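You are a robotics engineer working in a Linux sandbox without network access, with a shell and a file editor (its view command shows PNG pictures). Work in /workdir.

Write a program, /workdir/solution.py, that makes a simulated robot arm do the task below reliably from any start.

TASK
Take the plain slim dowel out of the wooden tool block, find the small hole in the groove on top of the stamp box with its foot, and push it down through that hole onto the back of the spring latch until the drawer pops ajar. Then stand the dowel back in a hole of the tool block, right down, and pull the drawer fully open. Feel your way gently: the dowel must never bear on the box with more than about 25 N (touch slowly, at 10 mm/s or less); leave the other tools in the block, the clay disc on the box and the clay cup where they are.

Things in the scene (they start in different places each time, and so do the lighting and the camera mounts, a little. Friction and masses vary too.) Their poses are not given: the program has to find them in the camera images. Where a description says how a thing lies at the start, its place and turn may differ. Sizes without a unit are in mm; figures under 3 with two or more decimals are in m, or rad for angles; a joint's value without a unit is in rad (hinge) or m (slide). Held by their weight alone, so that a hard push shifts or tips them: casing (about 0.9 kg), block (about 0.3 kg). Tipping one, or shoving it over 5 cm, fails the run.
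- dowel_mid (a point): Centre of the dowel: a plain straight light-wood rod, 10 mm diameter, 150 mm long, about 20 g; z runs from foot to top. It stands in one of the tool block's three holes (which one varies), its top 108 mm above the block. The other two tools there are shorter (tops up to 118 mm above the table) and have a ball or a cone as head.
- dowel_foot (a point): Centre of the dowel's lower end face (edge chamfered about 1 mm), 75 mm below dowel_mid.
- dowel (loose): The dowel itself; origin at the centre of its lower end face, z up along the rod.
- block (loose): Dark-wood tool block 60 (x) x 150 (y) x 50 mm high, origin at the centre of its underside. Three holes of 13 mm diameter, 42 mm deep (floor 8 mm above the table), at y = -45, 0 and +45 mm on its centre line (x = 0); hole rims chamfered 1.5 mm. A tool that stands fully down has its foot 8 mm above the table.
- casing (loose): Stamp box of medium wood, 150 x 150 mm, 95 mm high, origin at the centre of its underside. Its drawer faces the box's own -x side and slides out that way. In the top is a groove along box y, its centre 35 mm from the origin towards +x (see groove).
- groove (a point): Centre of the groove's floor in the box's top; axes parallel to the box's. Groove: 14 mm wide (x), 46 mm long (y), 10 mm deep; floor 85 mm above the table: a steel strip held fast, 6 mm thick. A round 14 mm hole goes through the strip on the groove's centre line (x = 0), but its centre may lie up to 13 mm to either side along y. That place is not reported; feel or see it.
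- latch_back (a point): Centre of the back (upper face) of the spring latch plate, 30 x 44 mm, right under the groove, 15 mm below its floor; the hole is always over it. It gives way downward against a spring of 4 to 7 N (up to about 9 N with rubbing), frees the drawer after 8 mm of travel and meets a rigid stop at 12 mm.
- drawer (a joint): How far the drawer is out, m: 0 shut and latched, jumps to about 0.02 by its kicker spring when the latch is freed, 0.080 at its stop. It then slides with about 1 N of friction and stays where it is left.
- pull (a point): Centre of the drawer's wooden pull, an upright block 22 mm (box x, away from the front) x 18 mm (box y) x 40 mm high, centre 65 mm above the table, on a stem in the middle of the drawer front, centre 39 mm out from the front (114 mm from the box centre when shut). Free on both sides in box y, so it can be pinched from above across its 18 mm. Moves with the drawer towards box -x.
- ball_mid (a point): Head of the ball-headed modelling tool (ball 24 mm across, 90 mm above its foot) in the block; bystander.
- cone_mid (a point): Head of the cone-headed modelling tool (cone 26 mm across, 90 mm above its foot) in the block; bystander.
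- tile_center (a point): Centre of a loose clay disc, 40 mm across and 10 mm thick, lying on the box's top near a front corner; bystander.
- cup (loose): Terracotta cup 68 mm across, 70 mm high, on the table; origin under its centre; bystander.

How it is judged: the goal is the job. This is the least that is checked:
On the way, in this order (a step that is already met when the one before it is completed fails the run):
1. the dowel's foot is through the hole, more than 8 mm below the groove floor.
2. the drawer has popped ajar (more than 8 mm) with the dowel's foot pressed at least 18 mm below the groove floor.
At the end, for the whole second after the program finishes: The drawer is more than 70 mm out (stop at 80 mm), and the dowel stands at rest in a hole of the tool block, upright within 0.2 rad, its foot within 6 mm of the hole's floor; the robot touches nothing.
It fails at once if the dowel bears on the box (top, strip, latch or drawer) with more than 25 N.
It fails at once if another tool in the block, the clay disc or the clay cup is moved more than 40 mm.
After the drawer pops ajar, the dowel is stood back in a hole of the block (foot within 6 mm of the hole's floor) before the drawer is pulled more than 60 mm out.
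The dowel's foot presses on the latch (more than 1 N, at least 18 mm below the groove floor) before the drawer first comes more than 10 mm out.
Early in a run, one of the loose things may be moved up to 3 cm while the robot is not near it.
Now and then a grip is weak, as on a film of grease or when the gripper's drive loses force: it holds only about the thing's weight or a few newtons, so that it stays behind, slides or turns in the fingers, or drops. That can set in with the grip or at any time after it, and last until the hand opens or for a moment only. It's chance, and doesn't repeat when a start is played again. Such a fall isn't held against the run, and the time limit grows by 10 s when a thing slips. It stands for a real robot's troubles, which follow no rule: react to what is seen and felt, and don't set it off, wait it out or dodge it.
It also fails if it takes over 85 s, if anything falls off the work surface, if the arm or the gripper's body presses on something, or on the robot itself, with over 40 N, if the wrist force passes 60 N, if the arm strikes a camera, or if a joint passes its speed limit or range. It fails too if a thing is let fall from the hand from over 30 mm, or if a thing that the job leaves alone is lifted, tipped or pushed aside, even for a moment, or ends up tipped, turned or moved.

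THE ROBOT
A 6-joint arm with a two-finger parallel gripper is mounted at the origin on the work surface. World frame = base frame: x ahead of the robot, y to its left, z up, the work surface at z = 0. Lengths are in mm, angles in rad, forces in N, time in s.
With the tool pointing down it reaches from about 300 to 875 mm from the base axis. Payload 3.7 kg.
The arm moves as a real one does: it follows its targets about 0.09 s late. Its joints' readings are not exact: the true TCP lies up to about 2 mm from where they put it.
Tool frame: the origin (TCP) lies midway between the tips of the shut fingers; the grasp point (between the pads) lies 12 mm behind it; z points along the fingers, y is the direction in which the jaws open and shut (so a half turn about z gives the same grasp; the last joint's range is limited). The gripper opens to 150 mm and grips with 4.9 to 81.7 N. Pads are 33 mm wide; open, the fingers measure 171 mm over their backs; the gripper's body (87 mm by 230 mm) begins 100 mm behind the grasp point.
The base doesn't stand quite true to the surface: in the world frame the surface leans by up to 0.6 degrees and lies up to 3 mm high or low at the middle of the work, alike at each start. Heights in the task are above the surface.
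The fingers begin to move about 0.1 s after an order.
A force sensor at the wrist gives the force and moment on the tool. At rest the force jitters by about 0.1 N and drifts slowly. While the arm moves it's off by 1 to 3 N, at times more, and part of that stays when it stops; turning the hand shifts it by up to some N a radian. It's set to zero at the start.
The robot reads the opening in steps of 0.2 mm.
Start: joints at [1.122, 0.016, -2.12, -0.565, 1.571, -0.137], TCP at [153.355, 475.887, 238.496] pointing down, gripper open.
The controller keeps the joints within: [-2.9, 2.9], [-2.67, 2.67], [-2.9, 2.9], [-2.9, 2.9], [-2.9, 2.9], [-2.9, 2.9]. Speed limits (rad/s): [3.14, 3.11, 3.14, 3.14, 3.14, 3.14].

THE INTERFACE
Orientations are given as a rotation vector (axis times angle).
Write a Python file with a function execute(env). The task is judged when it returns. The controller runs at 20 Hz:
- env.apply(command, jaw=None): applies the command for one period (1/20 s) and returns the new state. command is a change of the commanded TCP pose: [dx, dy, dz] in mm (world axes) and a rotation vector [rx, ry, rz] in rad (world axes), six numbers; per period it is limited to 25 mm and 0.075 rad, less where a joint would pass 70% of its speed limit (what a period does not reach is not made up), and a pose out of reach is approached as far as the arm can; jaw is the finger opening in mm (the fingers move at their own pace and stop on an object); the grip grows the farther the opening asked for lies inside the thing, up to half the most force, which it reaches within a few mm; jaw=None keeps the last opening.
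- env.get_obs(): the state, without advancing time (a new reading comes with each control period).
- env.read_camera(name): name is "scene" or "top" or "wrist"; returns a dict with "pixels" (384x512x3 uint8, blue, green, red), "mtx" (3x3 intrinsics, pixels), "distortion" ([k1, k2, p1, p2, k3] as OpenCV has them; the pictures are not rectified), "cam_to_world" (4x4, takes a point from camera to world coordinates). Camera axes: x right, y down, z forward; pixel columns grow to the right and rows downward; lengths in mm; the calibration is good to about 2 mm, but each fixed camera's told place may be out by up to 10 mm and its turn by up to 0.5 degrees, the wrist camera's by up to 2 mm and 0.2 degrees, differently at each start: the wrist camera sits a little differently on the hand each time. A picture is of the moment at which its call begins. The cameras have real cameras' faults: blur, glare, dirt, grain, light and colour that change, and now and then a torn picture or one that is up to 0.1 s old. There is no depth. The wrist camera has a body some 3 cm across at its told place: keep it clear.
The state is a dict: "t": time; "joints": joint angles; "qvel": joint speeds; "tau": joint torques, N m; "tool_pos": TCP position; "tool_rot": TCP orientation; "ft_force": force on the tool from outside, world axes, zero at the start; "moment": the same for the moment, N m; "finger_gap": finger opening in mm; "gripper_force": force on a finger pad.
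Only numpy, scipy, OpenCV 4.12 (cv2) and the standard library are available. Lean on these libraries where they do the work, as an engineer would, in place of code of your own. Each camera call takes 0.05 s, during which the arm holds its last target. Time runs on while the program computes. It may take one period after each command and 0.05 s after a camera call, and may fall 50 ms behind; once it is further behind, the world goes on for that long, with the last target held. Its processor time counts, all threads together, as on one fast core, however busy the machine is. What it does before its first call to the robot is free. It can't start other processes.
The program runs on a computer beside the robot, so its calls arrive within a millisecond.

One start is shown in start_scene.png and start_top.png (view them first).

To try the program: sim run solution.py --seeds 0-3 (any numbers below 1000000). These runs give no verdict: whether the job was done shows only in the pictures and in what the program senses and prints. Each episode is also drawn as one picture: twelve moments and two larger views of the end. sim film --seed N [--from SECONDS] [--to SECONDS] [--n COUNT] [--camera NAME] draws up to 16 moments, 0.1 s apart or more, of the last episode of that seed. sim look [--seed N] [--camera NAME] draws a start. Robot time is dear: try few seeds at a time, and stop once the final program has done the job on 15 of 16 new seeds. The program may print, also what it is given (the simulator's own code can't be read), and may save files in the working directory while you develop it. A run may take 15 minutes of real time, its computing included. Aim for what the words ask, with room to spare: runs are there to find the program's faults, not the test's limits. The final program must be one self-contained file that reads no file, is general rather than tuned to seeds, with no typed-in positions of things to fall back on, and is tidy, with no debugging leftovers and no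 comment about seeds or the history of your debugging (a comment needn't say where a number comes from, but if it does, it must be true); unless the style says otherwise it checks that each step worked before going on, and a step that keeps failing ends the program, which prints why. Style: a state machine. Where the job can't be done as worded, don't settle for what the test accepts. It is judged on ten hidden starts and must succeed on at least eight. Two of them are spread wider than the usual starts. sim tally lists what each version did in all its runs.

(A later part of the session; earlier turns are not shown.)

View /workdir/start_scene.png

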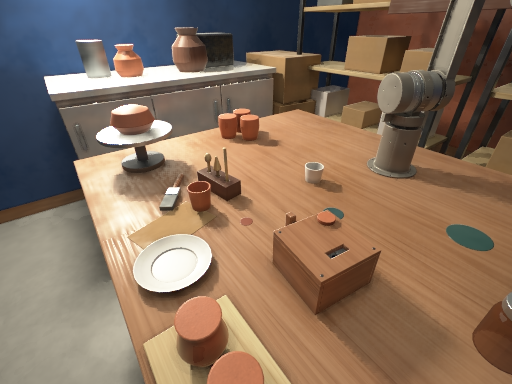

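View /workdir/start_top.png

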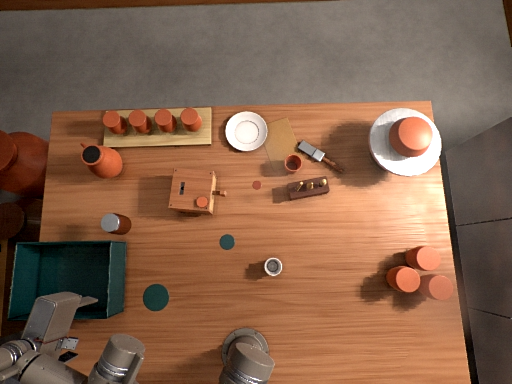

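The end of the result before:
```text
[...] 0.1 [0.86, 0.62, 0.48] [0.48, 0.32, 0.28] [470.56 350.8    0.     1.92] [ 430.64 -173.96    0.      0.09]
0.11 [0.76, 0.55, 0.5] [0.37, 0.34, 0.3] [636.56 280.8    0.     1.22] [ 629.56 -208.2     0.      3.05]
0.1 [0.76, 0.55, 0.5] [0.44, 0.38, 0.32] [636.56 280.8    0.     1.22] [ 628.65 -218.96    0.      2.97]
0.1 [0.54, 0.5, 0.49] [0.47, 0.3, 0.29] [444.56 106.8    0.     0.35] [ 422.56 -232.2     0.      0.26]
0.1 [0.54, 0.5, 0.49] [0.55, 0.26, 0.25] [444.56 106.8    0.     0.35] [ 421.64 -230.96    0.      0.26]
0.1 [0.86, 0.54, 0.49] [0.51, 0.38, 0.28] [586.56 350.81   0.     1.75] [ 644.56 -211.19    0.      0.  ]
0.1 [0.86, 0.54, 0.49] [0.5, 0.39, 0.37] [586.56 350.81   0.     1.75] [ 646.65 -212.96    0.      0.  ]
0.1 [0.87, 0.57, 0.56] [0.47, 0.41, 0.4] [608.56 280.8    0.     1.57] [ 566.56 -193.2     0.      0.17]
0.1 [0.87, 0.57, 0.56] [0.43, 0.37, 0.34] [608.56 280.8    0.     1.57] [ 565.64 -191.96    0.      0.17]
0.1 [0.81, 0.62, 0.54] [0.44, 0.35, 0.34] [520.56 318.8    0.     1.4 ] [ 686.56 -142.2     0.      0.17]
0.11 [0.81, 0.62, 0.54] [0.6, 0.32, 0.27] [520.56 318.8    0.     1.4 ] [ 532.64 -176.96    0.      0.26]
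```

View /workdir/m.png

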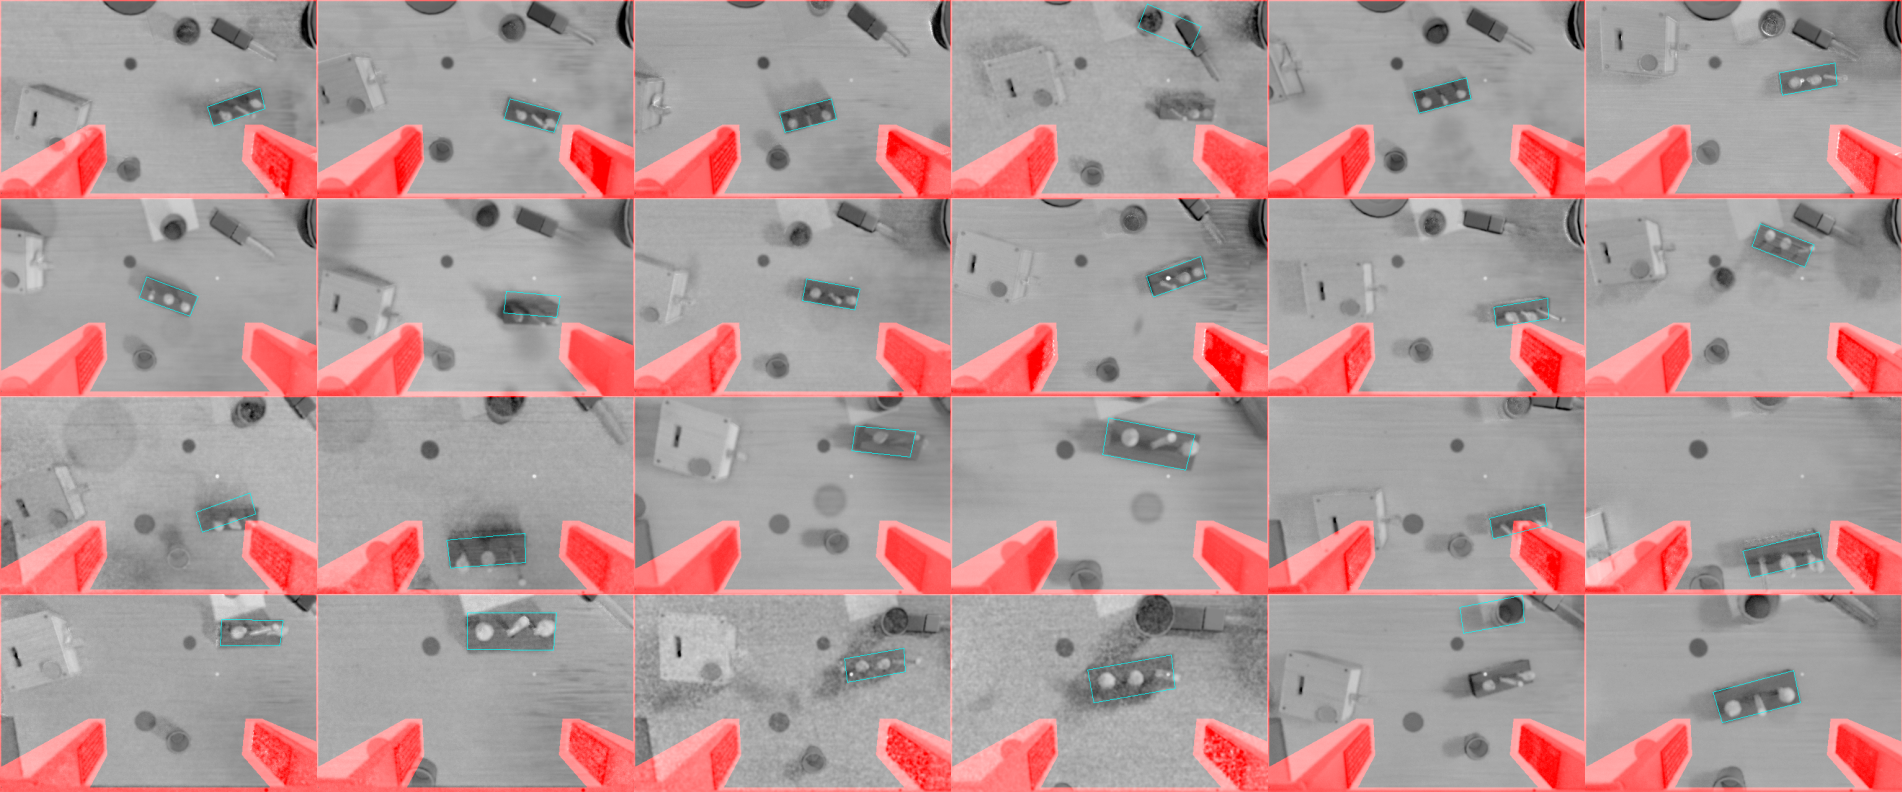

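```bash
cd /workdir; cat >> vis.py <<'E'

def slope(view, points, normals, offsets, length, img):
    """Gradient of img along each normal, at each offset, averaged along the edge."""
    along = np.cross(normals, [0, 0, 1.0])
    P = (points[:, None, None] + normals[:, None, None] * offsets[:, None]
         + along[:, None, None] * np.linspace(-length / 2, length / 2, 7)[:, None, None])
    step = offsets[1] - offsets[0]
    return ndimage.gaussian_filter1d(view.sample(P, img).mean(1), 0.7 / step, axis=1, order=1, mode="nearest") / step

def fit_block(view, pose, reach):
    """Lay the rim of the block's top face on the picture's edges. Returns the pose and the support of each side."""
    edges = outline(30, 75, 7.5)
    x, y, nx, ny = edges.T
    offsets = span(reach + 8, 0.5)
    points, normals = place(pose, x, y, BLOCK_TOP), place((0, 0, 0, pose[3]), nx, ny, 0)
    hue, light = (slope(view, points, normals, offsets, 7.5, img) for img in (view.yellow, view.log[..., 1]))
    strength = np.maximum(hue / 0.02 + np.where(light > 0, light, -0.5 * light) / 0.08, 0)
    strength = strength / (1 + strength) * view.sample(points[None], view.clear)[0][:, None]
    shift = np.stack([nx, ny, x * ny - y * nx, x * nx + y * ny])
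    rows = np.arange(len(edges))
    sides = [(edges[:, 2:] == n).all(1) for n in np.unique(edges[:, 2:], axis=0)]
    weight = sum(s / np.sqrt(s.sum()) for s in sides)

    def support(q):
        at = (q @ shift - offsets[0]) / 0.5
        return ndimage.map_coordinates(strength, [np.broadcast_to(rows, at.shape), at], order=1)

    grid = np.stack(np.meshgrid(span(reach, 1), span(reach, 1), span(reach / 80, 0.0125), [0]), -1).reshape(-1, 4)
    q = grid[np.argmax(support(grid) @ weight)]
    q = optimize.minimize(lambda q: -support(q) @ weight + 3e3 * q[3] ** 2, q, method="Nelder-Mead",
                          options=dict(initial_simplex=q + np.vstack([np.zeros(4), np.diag([.5, .5, .006, .006])]), xatol=.02, fatol=.005)).x
    centre = place(pose, q[0], q[1], BLOCK_TOP)
    centre = view.eye + (centre - view.eye) / (1 + q[3])
    return np.r_[centre - [0, 0, BLOCK_TOP], pose[3] + q[2]], np.array([support(q)[s].mean() for s in sides])

def block_look(view, pose):
    """How much the inside of the rim looks like dark wood with light tools standing in it."""
    ys = span(66, 3)
    rim = lambda x, img: view.plan(pose, np.array([-x, x]), ys, BLOCK_TOP, img)
    dark = np.median(rim(42., view.tone)) - np.median(rim(22., view.tone))
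    redness = view.log[..., 2] - view.log[..., 1]
    odd = np.mean(abs(rim(22., redness) - np.median(redness[:200])))
    level = np.median(rim(22., view.yellow))
    tools = [np.percentile(view.plan(pose, span(8, 2), y + span(8, 2), 90, view.yellow), 80) - level for y in HOLES_Y]
    return dark, odd, np.array(tools)
E
cat > t2.py <<'E'
from vis import *;from mont import *;import pickle,glob,time
np.set_printoptions(precision=2,suppress=True,linewidth=200,legacy='1.25')
I=[]
S=[(D[:2],D[2:]) for D in (pickle.load(open(f,'rb')) for f in sorted(glob.glob('data/sv_*')))]+[([D[4]],[D[k]]) for D in (pickle.load(open(f,'rb')) for f in sorted(glob.glob('data/p1_*'))) for k in (4,5)]
for a,b in S:
    t=time.process_time();vb=View(b,b[0]['obs']);yaws=np.arange(0,np.pi,np.pi/36)
    b=search(vb,vb.yellow,.008,vb.eye[:2]-[90,0],(250,380),50,3,outline(30,75,6),yaws,8)
    R=[]
    for s,p in b:
        p,sup=fit_block(vb,p,12);p[2]=0;p,sup=fit_block(vb,p,6);dark,odd,tools=block_look(vb,p)
        R.append((s*.5+sup.mean()+np.clip(dark,-.2,.2)+np.clip(tools,0,.1).mean()*2-odd,p,s,sup,dark,odd,tools))
    R.sort(key=lambda r:-r[0]);print(time.process_time()-t)
    for r in R[:2]: print('   ',*[np.round(x,2) for x in r])
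    v=vb;im=cv2.resize(np.clip(np.exp(v.log)*140/np.exp(np.median(v.log[...,1])),0,255).astype('u1'),None,fx=2,fy=2,interpolation=cv2.INTER_CUBIC)
    uv=(v.project(place(R[0][1],np.array([1,1,-1,-1])*30,np.array([1,-1,-1,1])*75,50))*2+.5)
    for p in uv: cv2.circle(im,tuple(p.round().astype(int)),2,(0,255,0),-1)
    I.append(cv2.getRectSubPix(im,(320,200),tuple(uv.mean(0))))
mont(I,6)
E
python3 t2.py
```

View /workdir/m.png

```text
1.2841915179999996
    1.21 [ 504.59 -363.7     0.09    0.34] 0.63 [0.52 0.57 0.52 0.59] 0.5 0.05 [0.21 0.15 0.18]
    0.88 [ 492.71 -330.19    0.17    0.36] 0.34 [0.4  0.44 0.13 0.46] 0.24 0.04 [0.13 0.18 0.13]
1.442740593
    1.22 [ 479.1  -308.14    1.09    2.86] 0.68 [0.56 0.4  0.51 0.6 ] 0.35 0.04 [0.19 0.17 0.2 ]
    0.91 [ 489.53 -274.22    0.55    2.84] 0.37 [0.47 0.11 0.5  0.51] 0.27 0.03 [0.03 0.2  0.17]
1.3763653669999996
    1.34 [ 479.4  -190.93   -0.03    0.3 ] 0.78 [0.64 0.66 0.63 0.54] 0.45 0.04 [0.17 0.07 0.19]
    0.8 [ 491.63 -230.1     0.      0.3 ] 0.29 [0.48 0.05 0.35 0.42] 0.61 0.04 [0.2  0.15 0.06]
1.366380769
    0.7 [ 711.89 -299.16   -0.46    2.8 ] 0.4 [0.34 0.55 0.32 0.29] 0.32 0.14 [-0.06  0.15 -0.07]
    0.64 [ 497.29 -338.23   -0.4     3.11] 0.39 [0.34 0.22 0.31 0.46] 0.15 0.12 [0.   0.03 0.14]
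1.3518826629999996
    1.4 [ 536.85 -189.8     1.46    0.28] 0.82 [0.64 0.69 0.59 0.56] 0.51 0.03 [0.2  0.1  0.19]
    0.89 [ 548.68 -230.3     1.39    0.3 ] 0.34 [0.51 0.08 0.34 0.47] 0.56 0.03 [0.2  0.19 0.09]
1.3695517750000006
    1.14 [ 581.61 -324.38    0.77    0.18] 0.59 [0.53 0.4  0.41 0.52] 0.31 0.02 [0.13 0.16 0.16]
    0.9 [ 573.31 -278.3     1.62    0.18] 0.3 [0.49 0.17 0.3  0.51] 0.41 0.02 [0.15 0.16 0.1 ]
1.3775050879999995
    1.05 [ 526.93 -173.52    1.95    2.76] 0.5 [0.24 0.4  0.54 0.52] 0.26 0.02 [0.09 0.19 0.2 ]
    0.74 [ 540.43 -139.06    3.01    2.77] 0.31 [0.18 0.25 0.24 0.44] 0.15 0.02 [0.08 0.08 0.19]
1.3900483440000002
    0.92 [ 478.48 -303.29   -0.27    3.09] 0.45 [0.28 0.27 0.43 0.56] 0.34 0.05 [0.08 0.06 0.11]
    0.71 [ 511.64 -304.55    1.08    3.09] 0.45 [0.36 0.29 0.31 0.37] 0.37 0.05 [-0.12 -0.05 -0.03]
1.413813514000001
    1.27 [ 535.08 -251.88    1.96    2.98] 0.62 [0.66 0.56 0.48 0.65] 0.55 0.02 [0.17 0.09 0.17]
    0.92 [ 543.88 -199.3     0.4     2.97] 0.33 [0.58 0.19 0.24 0.57] 0.55 0.01 [0.12 0.15 0.07]
1.417873277
    1.12 [ 579.33 -326.86    0.2     0.35] 0.45 [0.58 0.21 0.75 0.55] 0.45 0.03 [0.17 0.12 0.13]
    0.94 [ 569.5  -298.65    1.87    0.33] 0.45 [0.47 0.39 0.28 0.49] 0.29 0.03 [ 0.16  0.11 -0.  ]
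1.3796485050000005
    1.05 [ 484.4  -417.      2.77    0.14] 0.46 [0.44 0.47 0.48 0.54] 0.33 0.07 [0.13 0.17 0.19]
    0.7 [ 489.28 -360.99   -0.65    0.13] 0.32 [0.33 0.06 0.35 0.54] 0.64 0.06 [0.04 0.08 0.01]
1.381786923
    1.06 [ 664.04 -250.72    0.82    2.76] 0.54 [0.57 0.5  0.4  0.43] 0.46 0.08 [0.18 0.14 0.08]
    0.76 [ 645.51 -291.53   -0.37    1.21] 0.32 [0.21 0.74 0.34 0.19] 0.33 0.07 [0.07 0.02 0.05]
1.3805500279999983
    0.77 [ 442.09 -162.16   -1.13    0.34] 0.4 [0.24 0.37 0.49 0.27] 0.17 0.07 [-0.03  0.11  0.08]
    0.49 [395.94  11.2   -1.11   2.65] 0.31 [0.19 0.4  0.19 0.26] 0.27 0.14 [-0.04  0.02 -0.01]
1.3521142079999997
    0.93 [ 429.93 -174.61    1.22    0.05] 0.48 [0.42 0.55 0.68 0.37] 0.11 0.1 [0.07 0.15 0.19]
    0.59 [ 482.19 -215.79    0.      1.64] 0.28 [0.25 0.12 0.45 0.17] 0.32 0.07 [ 0.1  -0.06 -0.02]
1.3460830430000001
    0.66 [ 637.06 -119.      0.2     0.03] 0.34 [0.35 0.12 0.34 0.41] 0.39 0.05 [-0.01 -0.    0.06]
    0.62 [ 630.72 -213.5    -0.69    2.98] 0.37 [0.52 0.35 0.11 0.16] 0.3 0.1 [ 0.07 -0.01  0.01]
1.3290301729999996
    1.07 [ 628.23 -228.25    1.45    2.95] 0.44 [0.71 0.44 0.34 0.48] 0.38 0.03 [0.16 0.08 0.14]
    0.91 [ 636.99 -176.49    0.09    2.99] 0.38 [0.5  0.28 0.33 0.5 ] 0.41 0.02 [0.04 0.12 0.06]
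1.3423115279999998
    0.68 [ 419.4  -231.64    1.59    0.2 ] 0.47 [0.21 0.6  0.55 0.53] -0.25 0.03 [0.18 0.1  0.14]
    0.62 [ 374.22 -112.93    0.21    0.59] 0.3 [0.31 0.21 0.44 0.21] 0.28 0.1 [ 0.04  0.08 -0.04]
1.3666473910000008
    1.15 [ 419.78 -232.25    1.28    0.18] 0.55 [0.51 0.73 0.59 0.63] 0.12 0.06 [0.18 0.18 0.15]
    0.84 [ 426.05 -267.35    0.63    0.18] 0.25 [0.39 0.   0.56 0.5 ] 0.44 0.05 [0.13 0.18 0.17]
1.3590383450000019
    1.18 [ 645.07 -210.56    1.96    0.01] 0.51 [0.59 0.53 0.58 0.5 ] 0.53 0.02 [0.2  0.18 0.21]
    0.72 [ 639.68 -119.79    0.58    0.05] 0.22 [0.4  0.19 0.3  0.38] 0.52 0.05 [0.16 0.04 0.08]
1.340634628
    1.24 [ 644.86 -211.12    1.77    0.02] 0.5 [0.65 0.58 0.56 0.67] 0.56 0.02 [0.21 0.18 0.22]
    1.01 [ 643.39 -179.37    1.07    0.04] 0.39 [0.56 0.42 0.33 0.52] 0.46 0.02 [0.16 0.2  0.07]
1.357554726
    0.79 [ 671.55 -235.13   -1.39    3.07] 0.41 [0.38 0.17 0.63 0.48] 0.39 0.11 [ 0.08 -0.03  0.03]
    0.75 [ 658.65 -190.7    -0.37    0.28] 0.4 [0.33 0.52 0.24 0.52] 0.38 0.08 [-0.11 -0.04  0.04]
1.354157707999999
    0.71 [ 629.15 -232.61   -1.19    1.68] 0.37 [0.39 0.36 0.38 0.43] 0.1 0.1 [-0.08  0.12  0.12]
    0.71 [ 571.5  -191.77    0.95    0.12] 0.43 [0.25 0.57 0.47 0.48] -0.11 0.03 [0.13 0.18 0.22]
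1.3053594659999987
    0.98 [ 528.22 -170.98    0.27    0.29] 0.34 [0.59 0.22 0.71 0.18] 0.44 0.01 [0.15 0.11 0.16]
    0.79 [ 523.22 -141.06    0.91    0.21] 0.3 [0.47 0.32 0.11 0.4 ] 0.44 0.02 [ 0.14  0.14 -0.08]
1.3635909790000014
    1.22 [ 531.81 -176.96    1.18    0.28] 0.6 [0.64 0.75 0.59 0.28] 0.47 0.04 [0.21 0.11 0.19]
    0.81 [ 543.53 -215.24    0.53    0.3 ] 0.24 [0.51 0.03 0.47 0.29] 0.46 0.03 [0.13 0.16 0.1 ]
```

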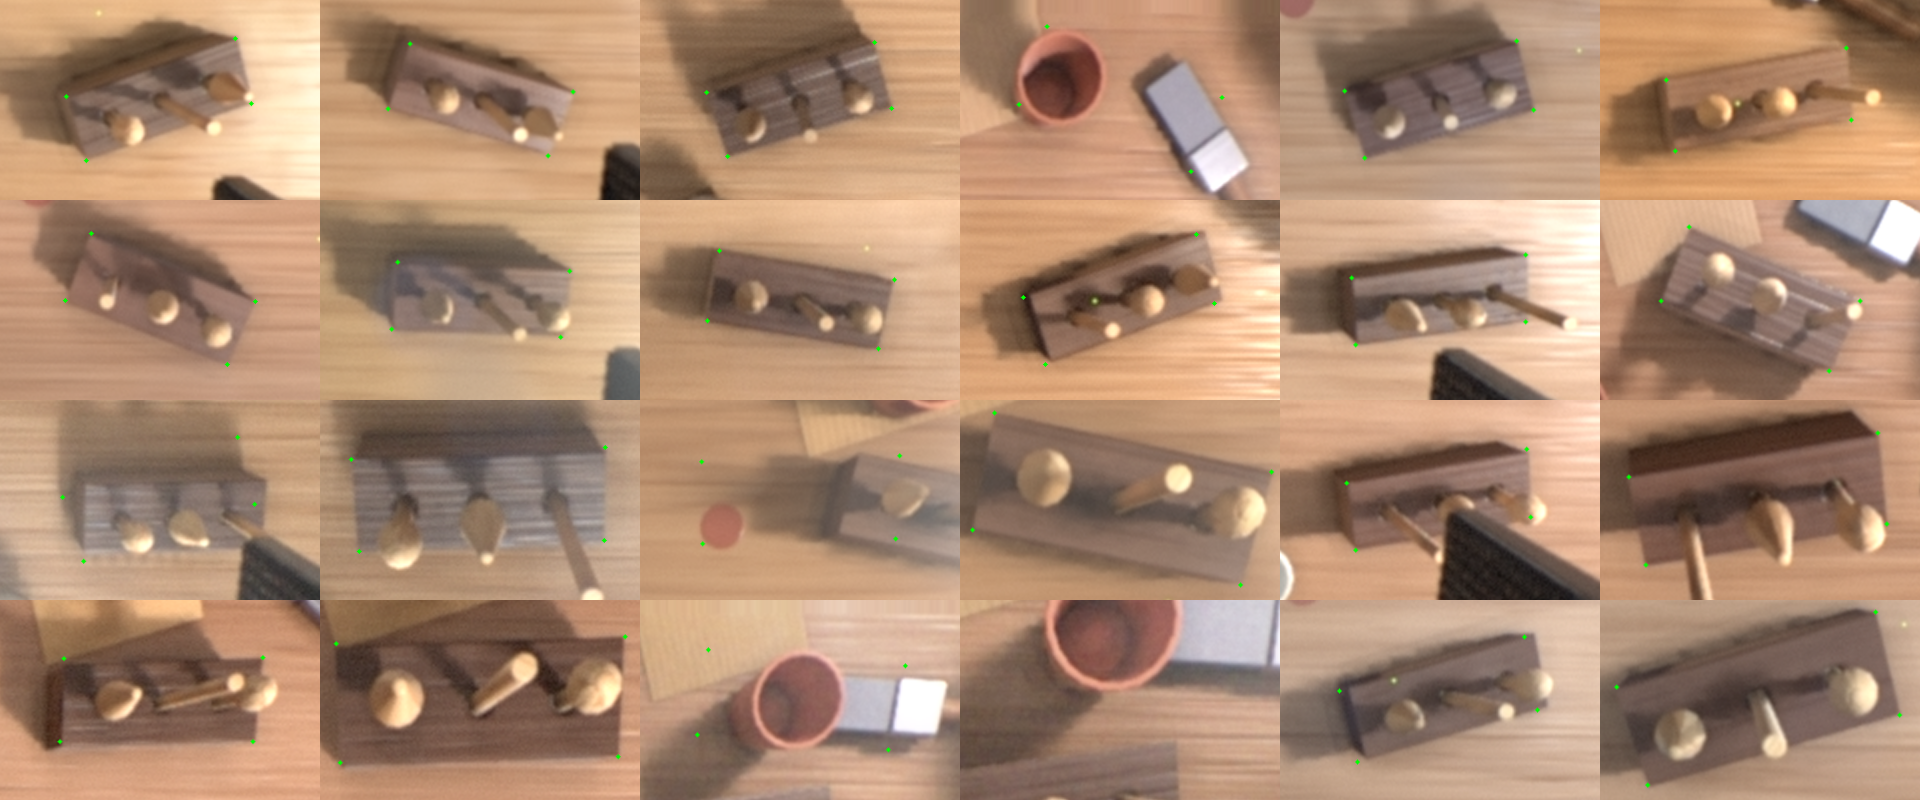

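```bash
cd /workdir; cat > t3.py <<'E'
from vis import *;from mont import *;import pickle,glob,time
np.set_printoptions(precision=2,suppress=True,linewidth=200,legacy='1.25')
def backdrop(img):
    small = cv2.resize(img[:312], None, fx=1/8, fy=1/8, interpolation=cv2.INTER_AREA)
    return cv2.resize(np.pad(ndimage.median_filter(small, 21, mode="reflect"),((0,9),(0,0)),'edge'), img.shape[::-1])
def dark_wood(view):
    log = cv2.GaussianBlur(view.log, (0, 0), 1.0)
    light, yellow, red = (c - backdrop(c) for c in (log[..., 1].copy(), log[..., 1] - log[..., 0], log[..., 2] - log[..., 1]))
    return np.clip(-light / .25, 0, 1) * np.clip(0.2 - (yellow-.5*red) / .08, 0, 1) * np.clip(2 - abs(red) / .1, 0, 1) * view.clear
if __name__=='__main__':
  I=[]
  S=[D[2:] for D in (pickle.load(open(f,'rb')) for f in sorted(glob.glob('data/sv_*')))]+[[D[k]] for D in (pickle.load(open(f,'rb')) for f in sorted(glob.glob('data/p1_*'))) for k in (4,5)]
  for b in S:
    v=View(b,b[0]['obs']);t=time.process_time();B=dark_wood(v)
    I.append(cv2.resize((B[:320]*255).astype('u1'),None,fx=.62,fy=.62,interpolation=cv2.INTER_AREA))
  print(time.process_time()-t)
  mont(I,6)
E
python3 t3.py
```

View /workdir/m.png

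```text
0.03592307000000017
```

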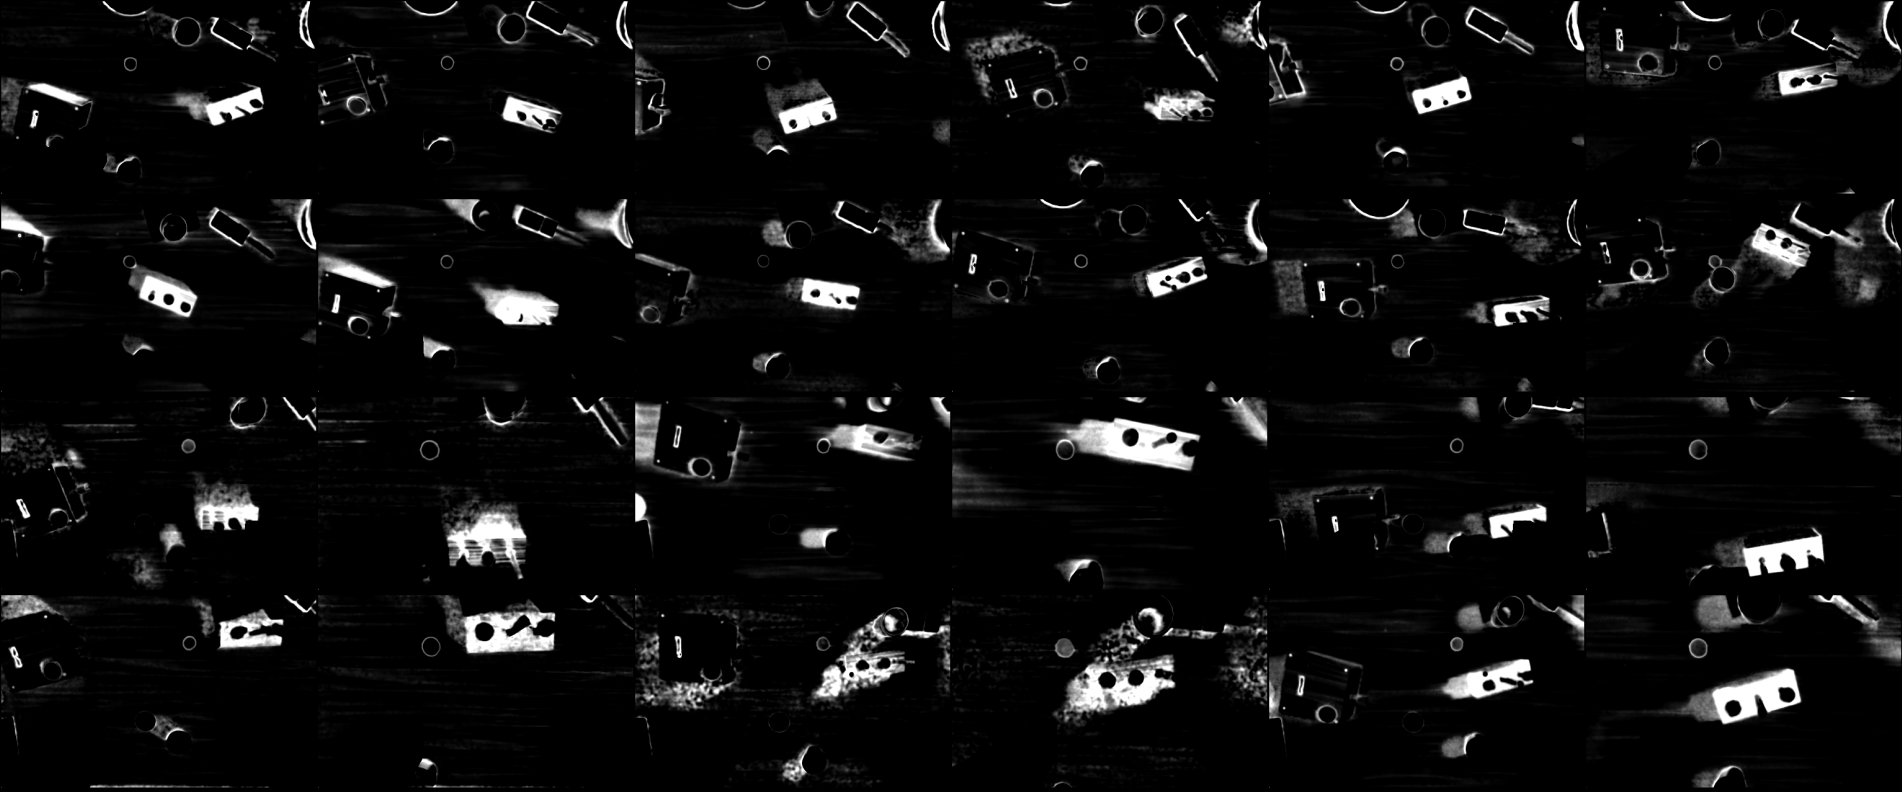

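```bash
cd /workdir; python3 - <<'E'
s=open('vis.py').read()
s=s[:s.index('def search(')]+'''
def rim_strength(hue, light):
    """0..1 for an edge whose outward gradients of yellowness and of brightness are given."""
    s = np.maximum(hue / 0.02 + np.maximum(light, -0.5 * light) / 0.08, 0)
    return s / (1 + s)

def backdrop(img):
    small = cv2.resize(img[:312], None, fx=1 / 8, fy=1 / 8, interpolation=cv2.INTER_AREA)
    return cv2.resize(np.pad(ndimage.median_filter(small, 21), ((0, 9), (0, 0)), "edge"), img.shape[::-1])

def dark_wood(view):
    """0..1 per pixel: darker and less yellow than the table around it, but as red."""
    b, g, r = cv2.split(cv2.GaussianBlur(view.log, (0, 0), 1.0))
    light, yellow, red = (c - backdrop(c) for c in (g, g - b, r - g))
    return (np.clip(-light / .25, 0, 1) * np.clip(0.2 - (yellow - .5 * red) / .08, 0, 1)
            * np.clip(2 - abs(red) / .1, 0, 1) * view.clear)

class Scan:
    """A level patch of a view over which a flat model is slid and turned."""

    def __init__(self, view, centre, half, radius, res):
        self.view, self.res, self.n = view, res, int(radius / res) + 2
        self.pose = (centre[0], centre[1], 0, 0)
        self.xs, self.ys = (span(h + self.n * res, res) for h in half)

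    def plan(self, z, img):
        return self.view.plan(self.pose, self.xs, self.ys, z, img)

    def gradient(self, z, img):
        return np.array(np.gradient(self.plan(z, cv2.GaussianBlur(img, (0, 0), 0.9)), self.res)) * self.plan(z, self.view.clear)

    def mean(self, plan, points, yaw):
        """For every place of the model, the mean of the plan under its points."""
        cells = np.round(points[:, :2] @ rot2(yaw).T / self.res).astype(int) + self.n
        h, w = np.array(plan.shape) - 2 * self.n
        return sum(plan[i:i + h, j:j + w] for i, j in cells) / len(cells)

    def rim(self, strength, edges, yaw):
        sides = [self.mean(cv2.blur(strength((rot2(yaw) @ n).astype(np.float32)), (2, 2), anchor=(0, 0)), edges[(edges[:, 2:] == n).all(1)], yaw)
                 for n in np.unique(edges[:, 2:], axis=0)]
        return 0.7 * np.mean(sides, 0) + 0.3 * np.min(sides, 0)

    def best(self, score, yaws, count, apart):
        maps = [score(yaw) for yaw in yaws]
        top, arg = np.max(maps, 0), np.argmax(maps, 0)
        peaks = np.argwhere((top == ndimage.maximum_filter(top, int(2 * apart / self.res))) & (top > .15))
        peaks = sorted(peaks.tolist(), key=lambda p: -top[p[0], p[1]])[:count]
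        return [(top[i, j], np.array([self.pose[0] + self.xs[i + self.n], self.pose[1] + self.ys[j + self.n], 0, yaws[arg[i, j]]]))
                for i, j in peaks]

def along(gradient, n):
    return n[0] * gradient[0] + n[1] * gradient[1]

def guess_grooves(view, centre, half, count):
    scan = Scan(view, centre, half, 25, 2.0)
    g = scan.gradient(BOX_TOP, view.tone)
    g /= np.sqrt((g * g).sum(0) + 0.04 ** 2)
    edges = outline(7, 23, 4)
    return scan.best(lambda yaw: scan.rim(lambda n: along(g, n), edges, yaw), np.arange(18) * np.pi / 18, count, 20)

def guess_blocks(view, centre, half, count, apart):
    scan = Scan(view, centre, half, 82, 3.0)
    hue, light = scan.gradient(BLOCK_TOP, view.yellow), scan.gradient(BLOCK_TOP, view.log[..., 1].copy())
    wood = scan.plan(BLOCK_TOP, dark_wood(view))
    yellow = cv2.GaussianBlur(scan.plan(95, view.yellow), (0, 0), 1.2)
    bumps = np.clip(cv2.dilate(cv2.morphologyEx(yellow, cv2.MORPH_TOPHAT, np.ones((13, 13))), np.ones((3, 3))) / .15, 0, 1)
    edges, inside, holes = outline(30, 75, 7.5), outline(23, 69, 11.5), np.array([(0, y) for y in HOLES_Y])

    def score(yaw):
        rim = scan.rim(lambda n: rim_strength(along(hue, n), along(light, n)), edges, yaw)
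        return rim + scan.mean(wood, inside, yaw) * (0.2 + 0.3 * scan.mean(bumps, holes, yaw))

    return scan.best(score, np.arange(36) * np.pi / 36, count, apart)

def slope(view, points, normals, offsets, length, img):
    """Gradient of img along each normal, at each offset, averaged along the edge."""
    sideways = np.cross(normals, [0, 0, 1.0])
    P = (points[:, None, None] + normals[:, None, None] * offsets[:, None]
         + sideways[:, None, None] * np.linspace(-length / 2, length / 2, 7)[:, None, None])
    step = offsets[1] - offsets[0]
    return ndimage.gaussian_filter1d(view.sample(P, img).mean(1), 0.7 / step, axis=1, order=1, mode="nearest") / step

def fit_block(view, pose):
    """Lay the rim of the block's top face on the picture's edges. Returns the pose and the support of each side."""
    edges = outline(30, 75, 7.5)
    x, y, nx, ny = edges.T
    offsets = span(14, 0.5)
    points, normals = place(pose, x, y, BLOCK_TOP), place((0, 0, 0, pose[3]), nx, ny, 0)
    strength = rim_strength(*(slope(view, points, normals, offsets, 7.5, img) for img in (view.yellow, view.log[..., 1].copy())))
    strength *= view.sample(points[None], view.clear)[0][:, None]
    strength = ndimage.zoom(strength, (1, 5), order=3)
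    shift = np.stack([nx, ny, x * ny - y * nx, x * nx + y * ny])
    sides = [(edges[:, 2:] == n).all(1) for n in np.unique(edges[:, 2:], axis=0)]
    weight = sum(s / np.sqrt(s.sum()) for s in sides)

    def support(q):
        at = np.clip((q @ shift - offsets[0]) / np.ptp(offsets), 0, 1) * (strength.shape[1] - 1)
        return strength[np.arange(len(edges)), np.round(at).astype(int)]

    q = np.zeros(4)
    for steps in ((span(5, 1), span(6, 1), span(.075, .015), [0]), (span(1, .25), span(1, .25), span(.012, .004), span(.016, .004))):
        grid = q + np.stack(np.meshgrid(*steps), -1).reshape(-1, 4)
        q = grid[np.argmax(support(grid) @ weight - 1e3 * grid[:, 3] ** 2)]
    centre = view.eye + (place(pose, q[0], q[1], BLOCK_TOP) - view.eye) / (1 + q[3])
    return np.r_[centre - [0, 0, BLOCK_TOP], pose[3] + q[2]], np.array([support(q)[s].mean() for s in sides])

def head_scores(view, block):
    """Per hole of the block, 0..1: how surely a broad light head stands over it."""
    light = cv2.GaussianBlur(view.yellow / 0.15 + view.log[..., 1] / 0.6, (0, 0), 0.8)
    level = np.median(view.plan(block, np.array([-23., 23]), span(66, 3), BLOCK_TOP, light))
    disc = cv2.getStructuringElement(cv2.MORPH_ELLIPSE, (17, 17))
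    g = span(16, 1)
    return np.array([ndimage.percentile_filter(view.plan(block, g, g + y, 96, light) - level, 15, footprint=disc)[10:-10, 10:-10].max() for y in HOLES_Y])

def fit_box(view, groove):
    """The box's pose from its four corner screws, given a guess at the groove. Returns the pose and the screws' strength."""
    g = span(128, 0.8)
    plan = view.plan(groove, g, g, BOX_TOP, view.tone)
    spots = cv2.GaussianBlur(cv2.morphologyEx(cv2.GaussianBlur(plan, (0, 0), 1.0), cv2.MORPH_BLACKHAT, cv2.getStructuringElement(cv2.MORPH_ELLIPSE, (13, 13))), (0, 0), 1.5)
    spots *= view.plan(groove, g, g, BOX_TOP, view.clear)
    near = cv2.dilate(np.minimum(spots, .25), np.ones((7, 7)))
    model = np.array([(sx * SCREW, sy * SCREW) for sx in (-1, 1) for sy in (-1, 1)])
    cells = lambda yaw, shift: np.round((((model - [GROOVE_X, 0]) @ rot2(yaw).T + shift) - g[0]) / 0.8).astype(int)
    tries = [cells(flip + a, (dx, dy)) for flip in (0, np.pi) for a in span(.14, .02) for dx in (-2, 0, 2) for dy in (-3, 0, 3)]
    seen, strength = [], []
    for i, j in max(tries, key=lambda c: near[c[:, 0], c[:, 1]].sum()):
        patch = spots[i - 8:i + 9, j - 8:j + 9]
        strength.append(patch.max())
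        seen.append(g[0] + 0.8 * (np.array(ndimage.center_of_mass(np.maximum(patch - .6 * patch.max(), 0) + 1e-9)) + [i - 8, j - 8]))
    seen, model, strength = np.array(seen) @ [1, 1j], model @ [1, 1j], np.array(strength)
    fits = []
    for use in [np.ones(4, bool)] + list(~np.eye(4, dtype=bool)):
        turn, centre = np.polyfit(model[use], seen[use], 1)
        fits.append((abs(turn * model + centre - seen)[use].max() + (0 if use.all() else .45), turn, centre, strength[use].min()))
    error, turn, centre, weakest = min(fits, key=lambda f: f[0])
    centre = view.eye + (place(groove, centre.real, centre.imag, BOX_TOP) - view.eye) / abs(turn)
    return np.r_[centre - [0, 0, BOX_TOP], groove[3] + np.angle(turn)], error, weakest
'''
open('vis.py','w').write(s)
E
cat > t2.py <<'E'
from vis import *;from mont import *;import pickle,glob,time
np.set_printoptions(precision=2,suppress=True,linewidth=200,legacy='1.25')
I=[]
S=[(D[:2],D[2:]) for D in (pickle.load(open(f,'rb')) for f in sorted(glob.glob('data/sv_*')))]+[([D[k-1]],[D[k]]) for D in (pickle.load(open(f,'rb')) for f in sorted(glob.glob('data/p1_*'))) for k in (4,5)]
for a,b in S:
    t=time.process_time();vb=View(b,b[0]['obs']);va=View(a,a[0]['obs'])
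    b=guess_blocks(vb,vb.eye[:2]-[90,0],(250,380),3,40);t1=time.process_time()
    p,sup=fit_block(vb,b[0][1]);t2=time.process_time()
    print(round(t1-t,2),round(t2-t1,2),np.array([q[0] for q in b]),p,sup,head_scores(vb,p),end=' | ')
    g=guess_grooves(va,va.eye[:2]-[90,0],(250,380),2);bx,e,w=fit_box(va,g[0][1]);print(np.array([q[0] for q in g]),bx,round(e,2),round(w,2),round(time.process_time()-t2,2))
    v=vb;im=cv2.resize(np.clip(np.exp(v.log)*140/np.exp(np.median(v.log[...,1])),0,255).astype('u1'),None,fx=2,fy=2,interpolation=cv2.INTER_CUBIC)
    uv=(v.project(place(p,np.array([1,1,-1,-1])*30,np.array([1,-1,-1,1])*75,50))*2+.5)
    for p in uv: cv2.circle(im,tuple(p.round().astype(int)),2,(0,255,0),-1)
    I.append(cv2.getRectSubPix(im,(320,200),tuple(uv.mean(0))))
mont(I,6)
E
python3 t2.py
```

View /workdir/m.png

```text
0.15 0.01 [0.82 0.34 0.33] [ 504.56 -363.78    0.      0.35] [0.52 0.57 0.52 0.58] [0.94 0.28 1.51] |  ** On entry to DLASCL parameter number  4 had an illegal value
 ** On entry to DLASCL parameter number  4 had an illegal value
 ** On entry to ZLASCL parameter number  4 had an illegal value
 ** On entry to DLASCL parameter number  5 had an illegal value
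 ** On entry to ZLASCL parameter number  4 had an illegal value
numpy/lib/_polynomial_impl.py:674: RuntimeWarning: divide by zero encountered in divide
  lhs /= scale
Traceback (most recent call last):
  File "/workdir/t2.py", line 10, in <module>
    g=guess_grooves(va,va.eye[:2]-[90,0],(250,380),2);bx,e,w=fit_box(va,g[0][1]);print(np.array([q[0] for q in g]),bx,round(e,2),round(w,2),round(time.process_time()-t2,2))
                                                             ~~~~~~~^^^^^^^^^^^^
  File "/workdir/vis.py", line 198, in fit_box
    turn, centre = np.polyfit(model[use], seen[use], 1)
                   ~~~~~~~~~~^^^^^^^^^^^^^^^^^^^^^^^^^^
numpy.linalg.LinAlgError: SVD did not converge in Linear Least Squares
```

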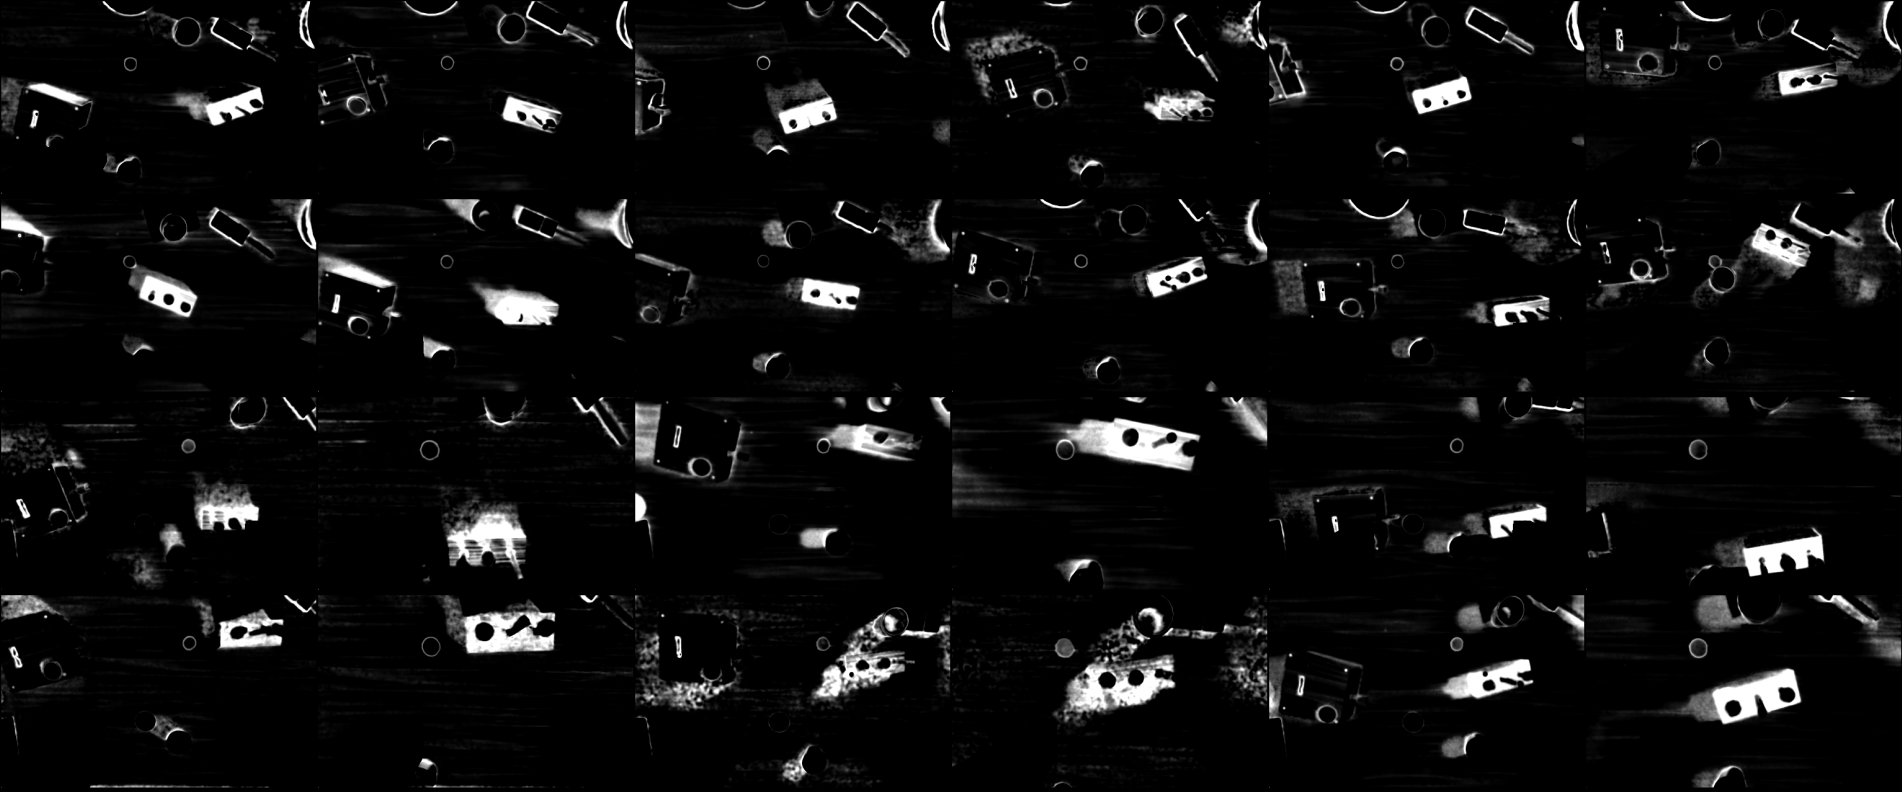

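```bash
cd /workdir; sed -i 's/turn, centre = np.polyfit(model\[use\], seen\[use\], 1)/turn, centre = np.linalg.lstsq(np.vander(model[use], 2), seen[use], rcond=None)[0]/' vis.py; python3 t2.py
```

View /workdir/m.png

```text
0.15 0.01 [0.82 0.34 0.33] [ 504.56 -363.78    0.      0.35] [0.52 0.57 0.52 0.58] [0.94 0.28 1.51] | [0.87 0.69] [465.5  145.02  -4.79   1.23] 0.14 0.23 0.3
0.2 0.01 [0.78 0.36 0.29] [ 479.43 -307.78    2.33    2.85] [0.56 0.41 0.51 0.6 ] [1.22 0.17 0.82] | [0.88 0.45] [549.49 206.38  -2.62   1.82] 0.31 0.25 0.27
0.23 0.02 [0.9  0.29 0.28] [ 479.25 -190.83    0.      0.3 ] [0.64 0.66 0.65 0.54] [1.51 0.06 0.92] | [0.89 0.5 ] [522.53 315.14  -1.37   1.34] 0.19 0.26 0.25
0.22 0.01 [0.45 0.33 0.28] [ 497.48 -361.63    4.65   -0.04] [0.5  0.39 0.35 0.38] [ 0.14  0.46 -0.08] | [0.87 0.49] [566.8   65.18  -2.05   1.81] 0.65 0.17 0.29
0.21 0.02 [0.95 0.29 0.29] [ 536.76 -189.71    2.33    0.28] [0.65 0.68 0.6  0.55] [1.66 0.34 1.33] | [0.84 0.57] [586.52 302.39  -1.69   1.82] 0.06 0.31 0.24
0.23 0.01 [0.69 0.38 0.29] [ 581.55 -323.92    2.33    0.18] [0.53 0.39 0.38 0.52] [0.27 1.4  1.03] | [0.89 0.62] [670.88 113.91  -2.42   1.47] 0.63 0.21 0.26
0.21 0.02 [0.73 0.29 0.28] [ 527.29 -173.38    4.65    2.75] [0.25 0.42 0.54 0.53] [0.44 1.29 1.69] | [0.89 0.55] [622.63 255.96  -1.35   1.45] 0.24 0.29 0.28
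0.17 0.02 [0.55 0.28 0.28] [ 478.54 -303.09    0.     -0.05] [0.56 0.45 0.3  0.28] [0.8  0.08 0.18] | [0.89 0.52] [503.24 177.49  -2.56   1.27] 0.21 0.11 0.27
0.21 0.01 [0.87 0.3  0.29] [ 535.1  -251.83    2.33    2.98] [0.66 0.56 0.49 0.65] [1.08 0.01 1.64] | [0.91 0.5 ] [545.38 241.48  -4.26   1.25] 0.45 0.26 0.26
0.22 0.01 [0.81 0.31 0.3 ] [ 579.54 -327.06    0.      0.35] [0.58 0.25 0.74 0.55] [0.52 0.53 0.01] | [0.87 0.45] [603.7  156.64  -2.24   1.27] 0.12 0.27 0.27
0.21 0.01 [0.65 0.31 0.29] [ 484.97 -415.74    4.65    0.14] [0.38 0.48 0.52 0.55] [0.17 0.6  0.44] | [0.92 0.53] [546.39  82.18  -2.93   1.58] 0.45 0.22 0.26
0.23 0.01 [0.71 0.3  0.3 ] [ 663.95 -250.82    2.33    2.76] [0.56 0.52 0.44 0.43] [1.67 0.84 0.39] | [0.89 0.5 ] [643.81 154.06  -3.48   1.67] 0.26 0.29 0.27
0.23 0.01 [0.56 0.28 0.25] [ 428.91 -173.68    2.22    0.  ] [0.3  0.36 0.3  0.36] [0.44 1.31 1.56] | [0.43 0.41] [426.37 257.16  -0.73   0.34] 1.65 0.0 0.27
0.22 0.01 [0.56 0.17 0.16] [ 444.16 -174.36    0.      0.04] [0.3  0.47 0.63 0.53] [0.55 1.22 0.45] | [0.89 0.64] [479.98 320.02  -3.12   1.88] 0.69 0.24 0.25
0.23 0.01 [0.38 0.37 0.35] [ 635.56 -159.99    2.22    3.06] [0.48 0.22 0.11 0.36] [-0.34 -0.14 -0.02] | [0.82 0.5 ] [624.21 249.24  -0.61   1.27] 0.55 0.45 0.25
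0.22 0.02 [0.7  0.6  0.19] [ 627.82 -227.97    3.08    2.95] [0.71 0.43 0.36 0.5 ] [0.93 0.11 1.33] | [0.78 0.55] [626.27 250.85  -3.69   1.27] 0.13 0.29 0.26
0.22 0.02 [0.58 0.35 0.28] [ 420.19 -230.16    4.43    0.2 ] [0.2  0.56 0.57 0.53] [ 1.26 -0.56  0.56] | [0.92 0.61] [423.97 212.03  -0.35   1.62] 0.18 0.38 0.25
0.22 0.01 [0.75] [ 420.59 -231.97    3.08    0.19] [0.52 0.72 0.61 0.64] [1.38 1.13 0.77] | [0.56 0.52] [473.92 113.68   1.67  -2.76] 2.88 0.0 0.26
0.22 0.01 [0.84 0.32 0.23] [ 644.78 -209.63    4.43    0.01] [0.6  0.53 0.59 0.51] [1.92 0.71 1.23] | [0.92 0.47] [593.25 319.04  -0.71   1.8 ] 0.15 0.46 0.31
0.19 0.01 [0.79] [ 644.53 -210.75    3.08    0.03] [0.67 0.54 0.56 0.66] [2.33 0.93 2.26] | [0.87 0.56] [595.36 321.19  -4.33   1.8 ] 0.59 0.3 0.27
0.23 0.01 [0.59 0.28 0.27] [ 567.72 -192.92    2.22    0.16] [0.37 0.48 0.45 0.37] [0.35 1.4  0.86] | [0.92 0.51] [603.28 246.38   1.2    1.48] 0.24 0.35 0.28
0.22 0.01 [0.64 0.44 0.34] [ 571.27 -191.55    1.54    0.12] [0.26 0.58 0.48 0.48] [0.46 1.96 2.22] | [0.87 0.59] [604.69 248.24  -0.94   1.47] 0.24 0.28 0.26
0.23 0.01 [0.67 0.52 0.38] [ 528.36 -170.72    2.22    0.29] [0.58 0.23 0.69 0.18] [1.1  0.09 0.9 ] | [0.88 0.51] [509.27 288.25  -0.36   1.3 ] 0.49 0.49 0.28
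0.23 0.02 [0.84 0.21 0.18] [ 531.98 -176.98    1.54    0.29] [0.66 0.75 0.6  0.28] [1.97 0.47 1.54] | [0.81 0.63] [510.17 290.1   -3.44   1.3 ] 0.13 0.31 0.27
```

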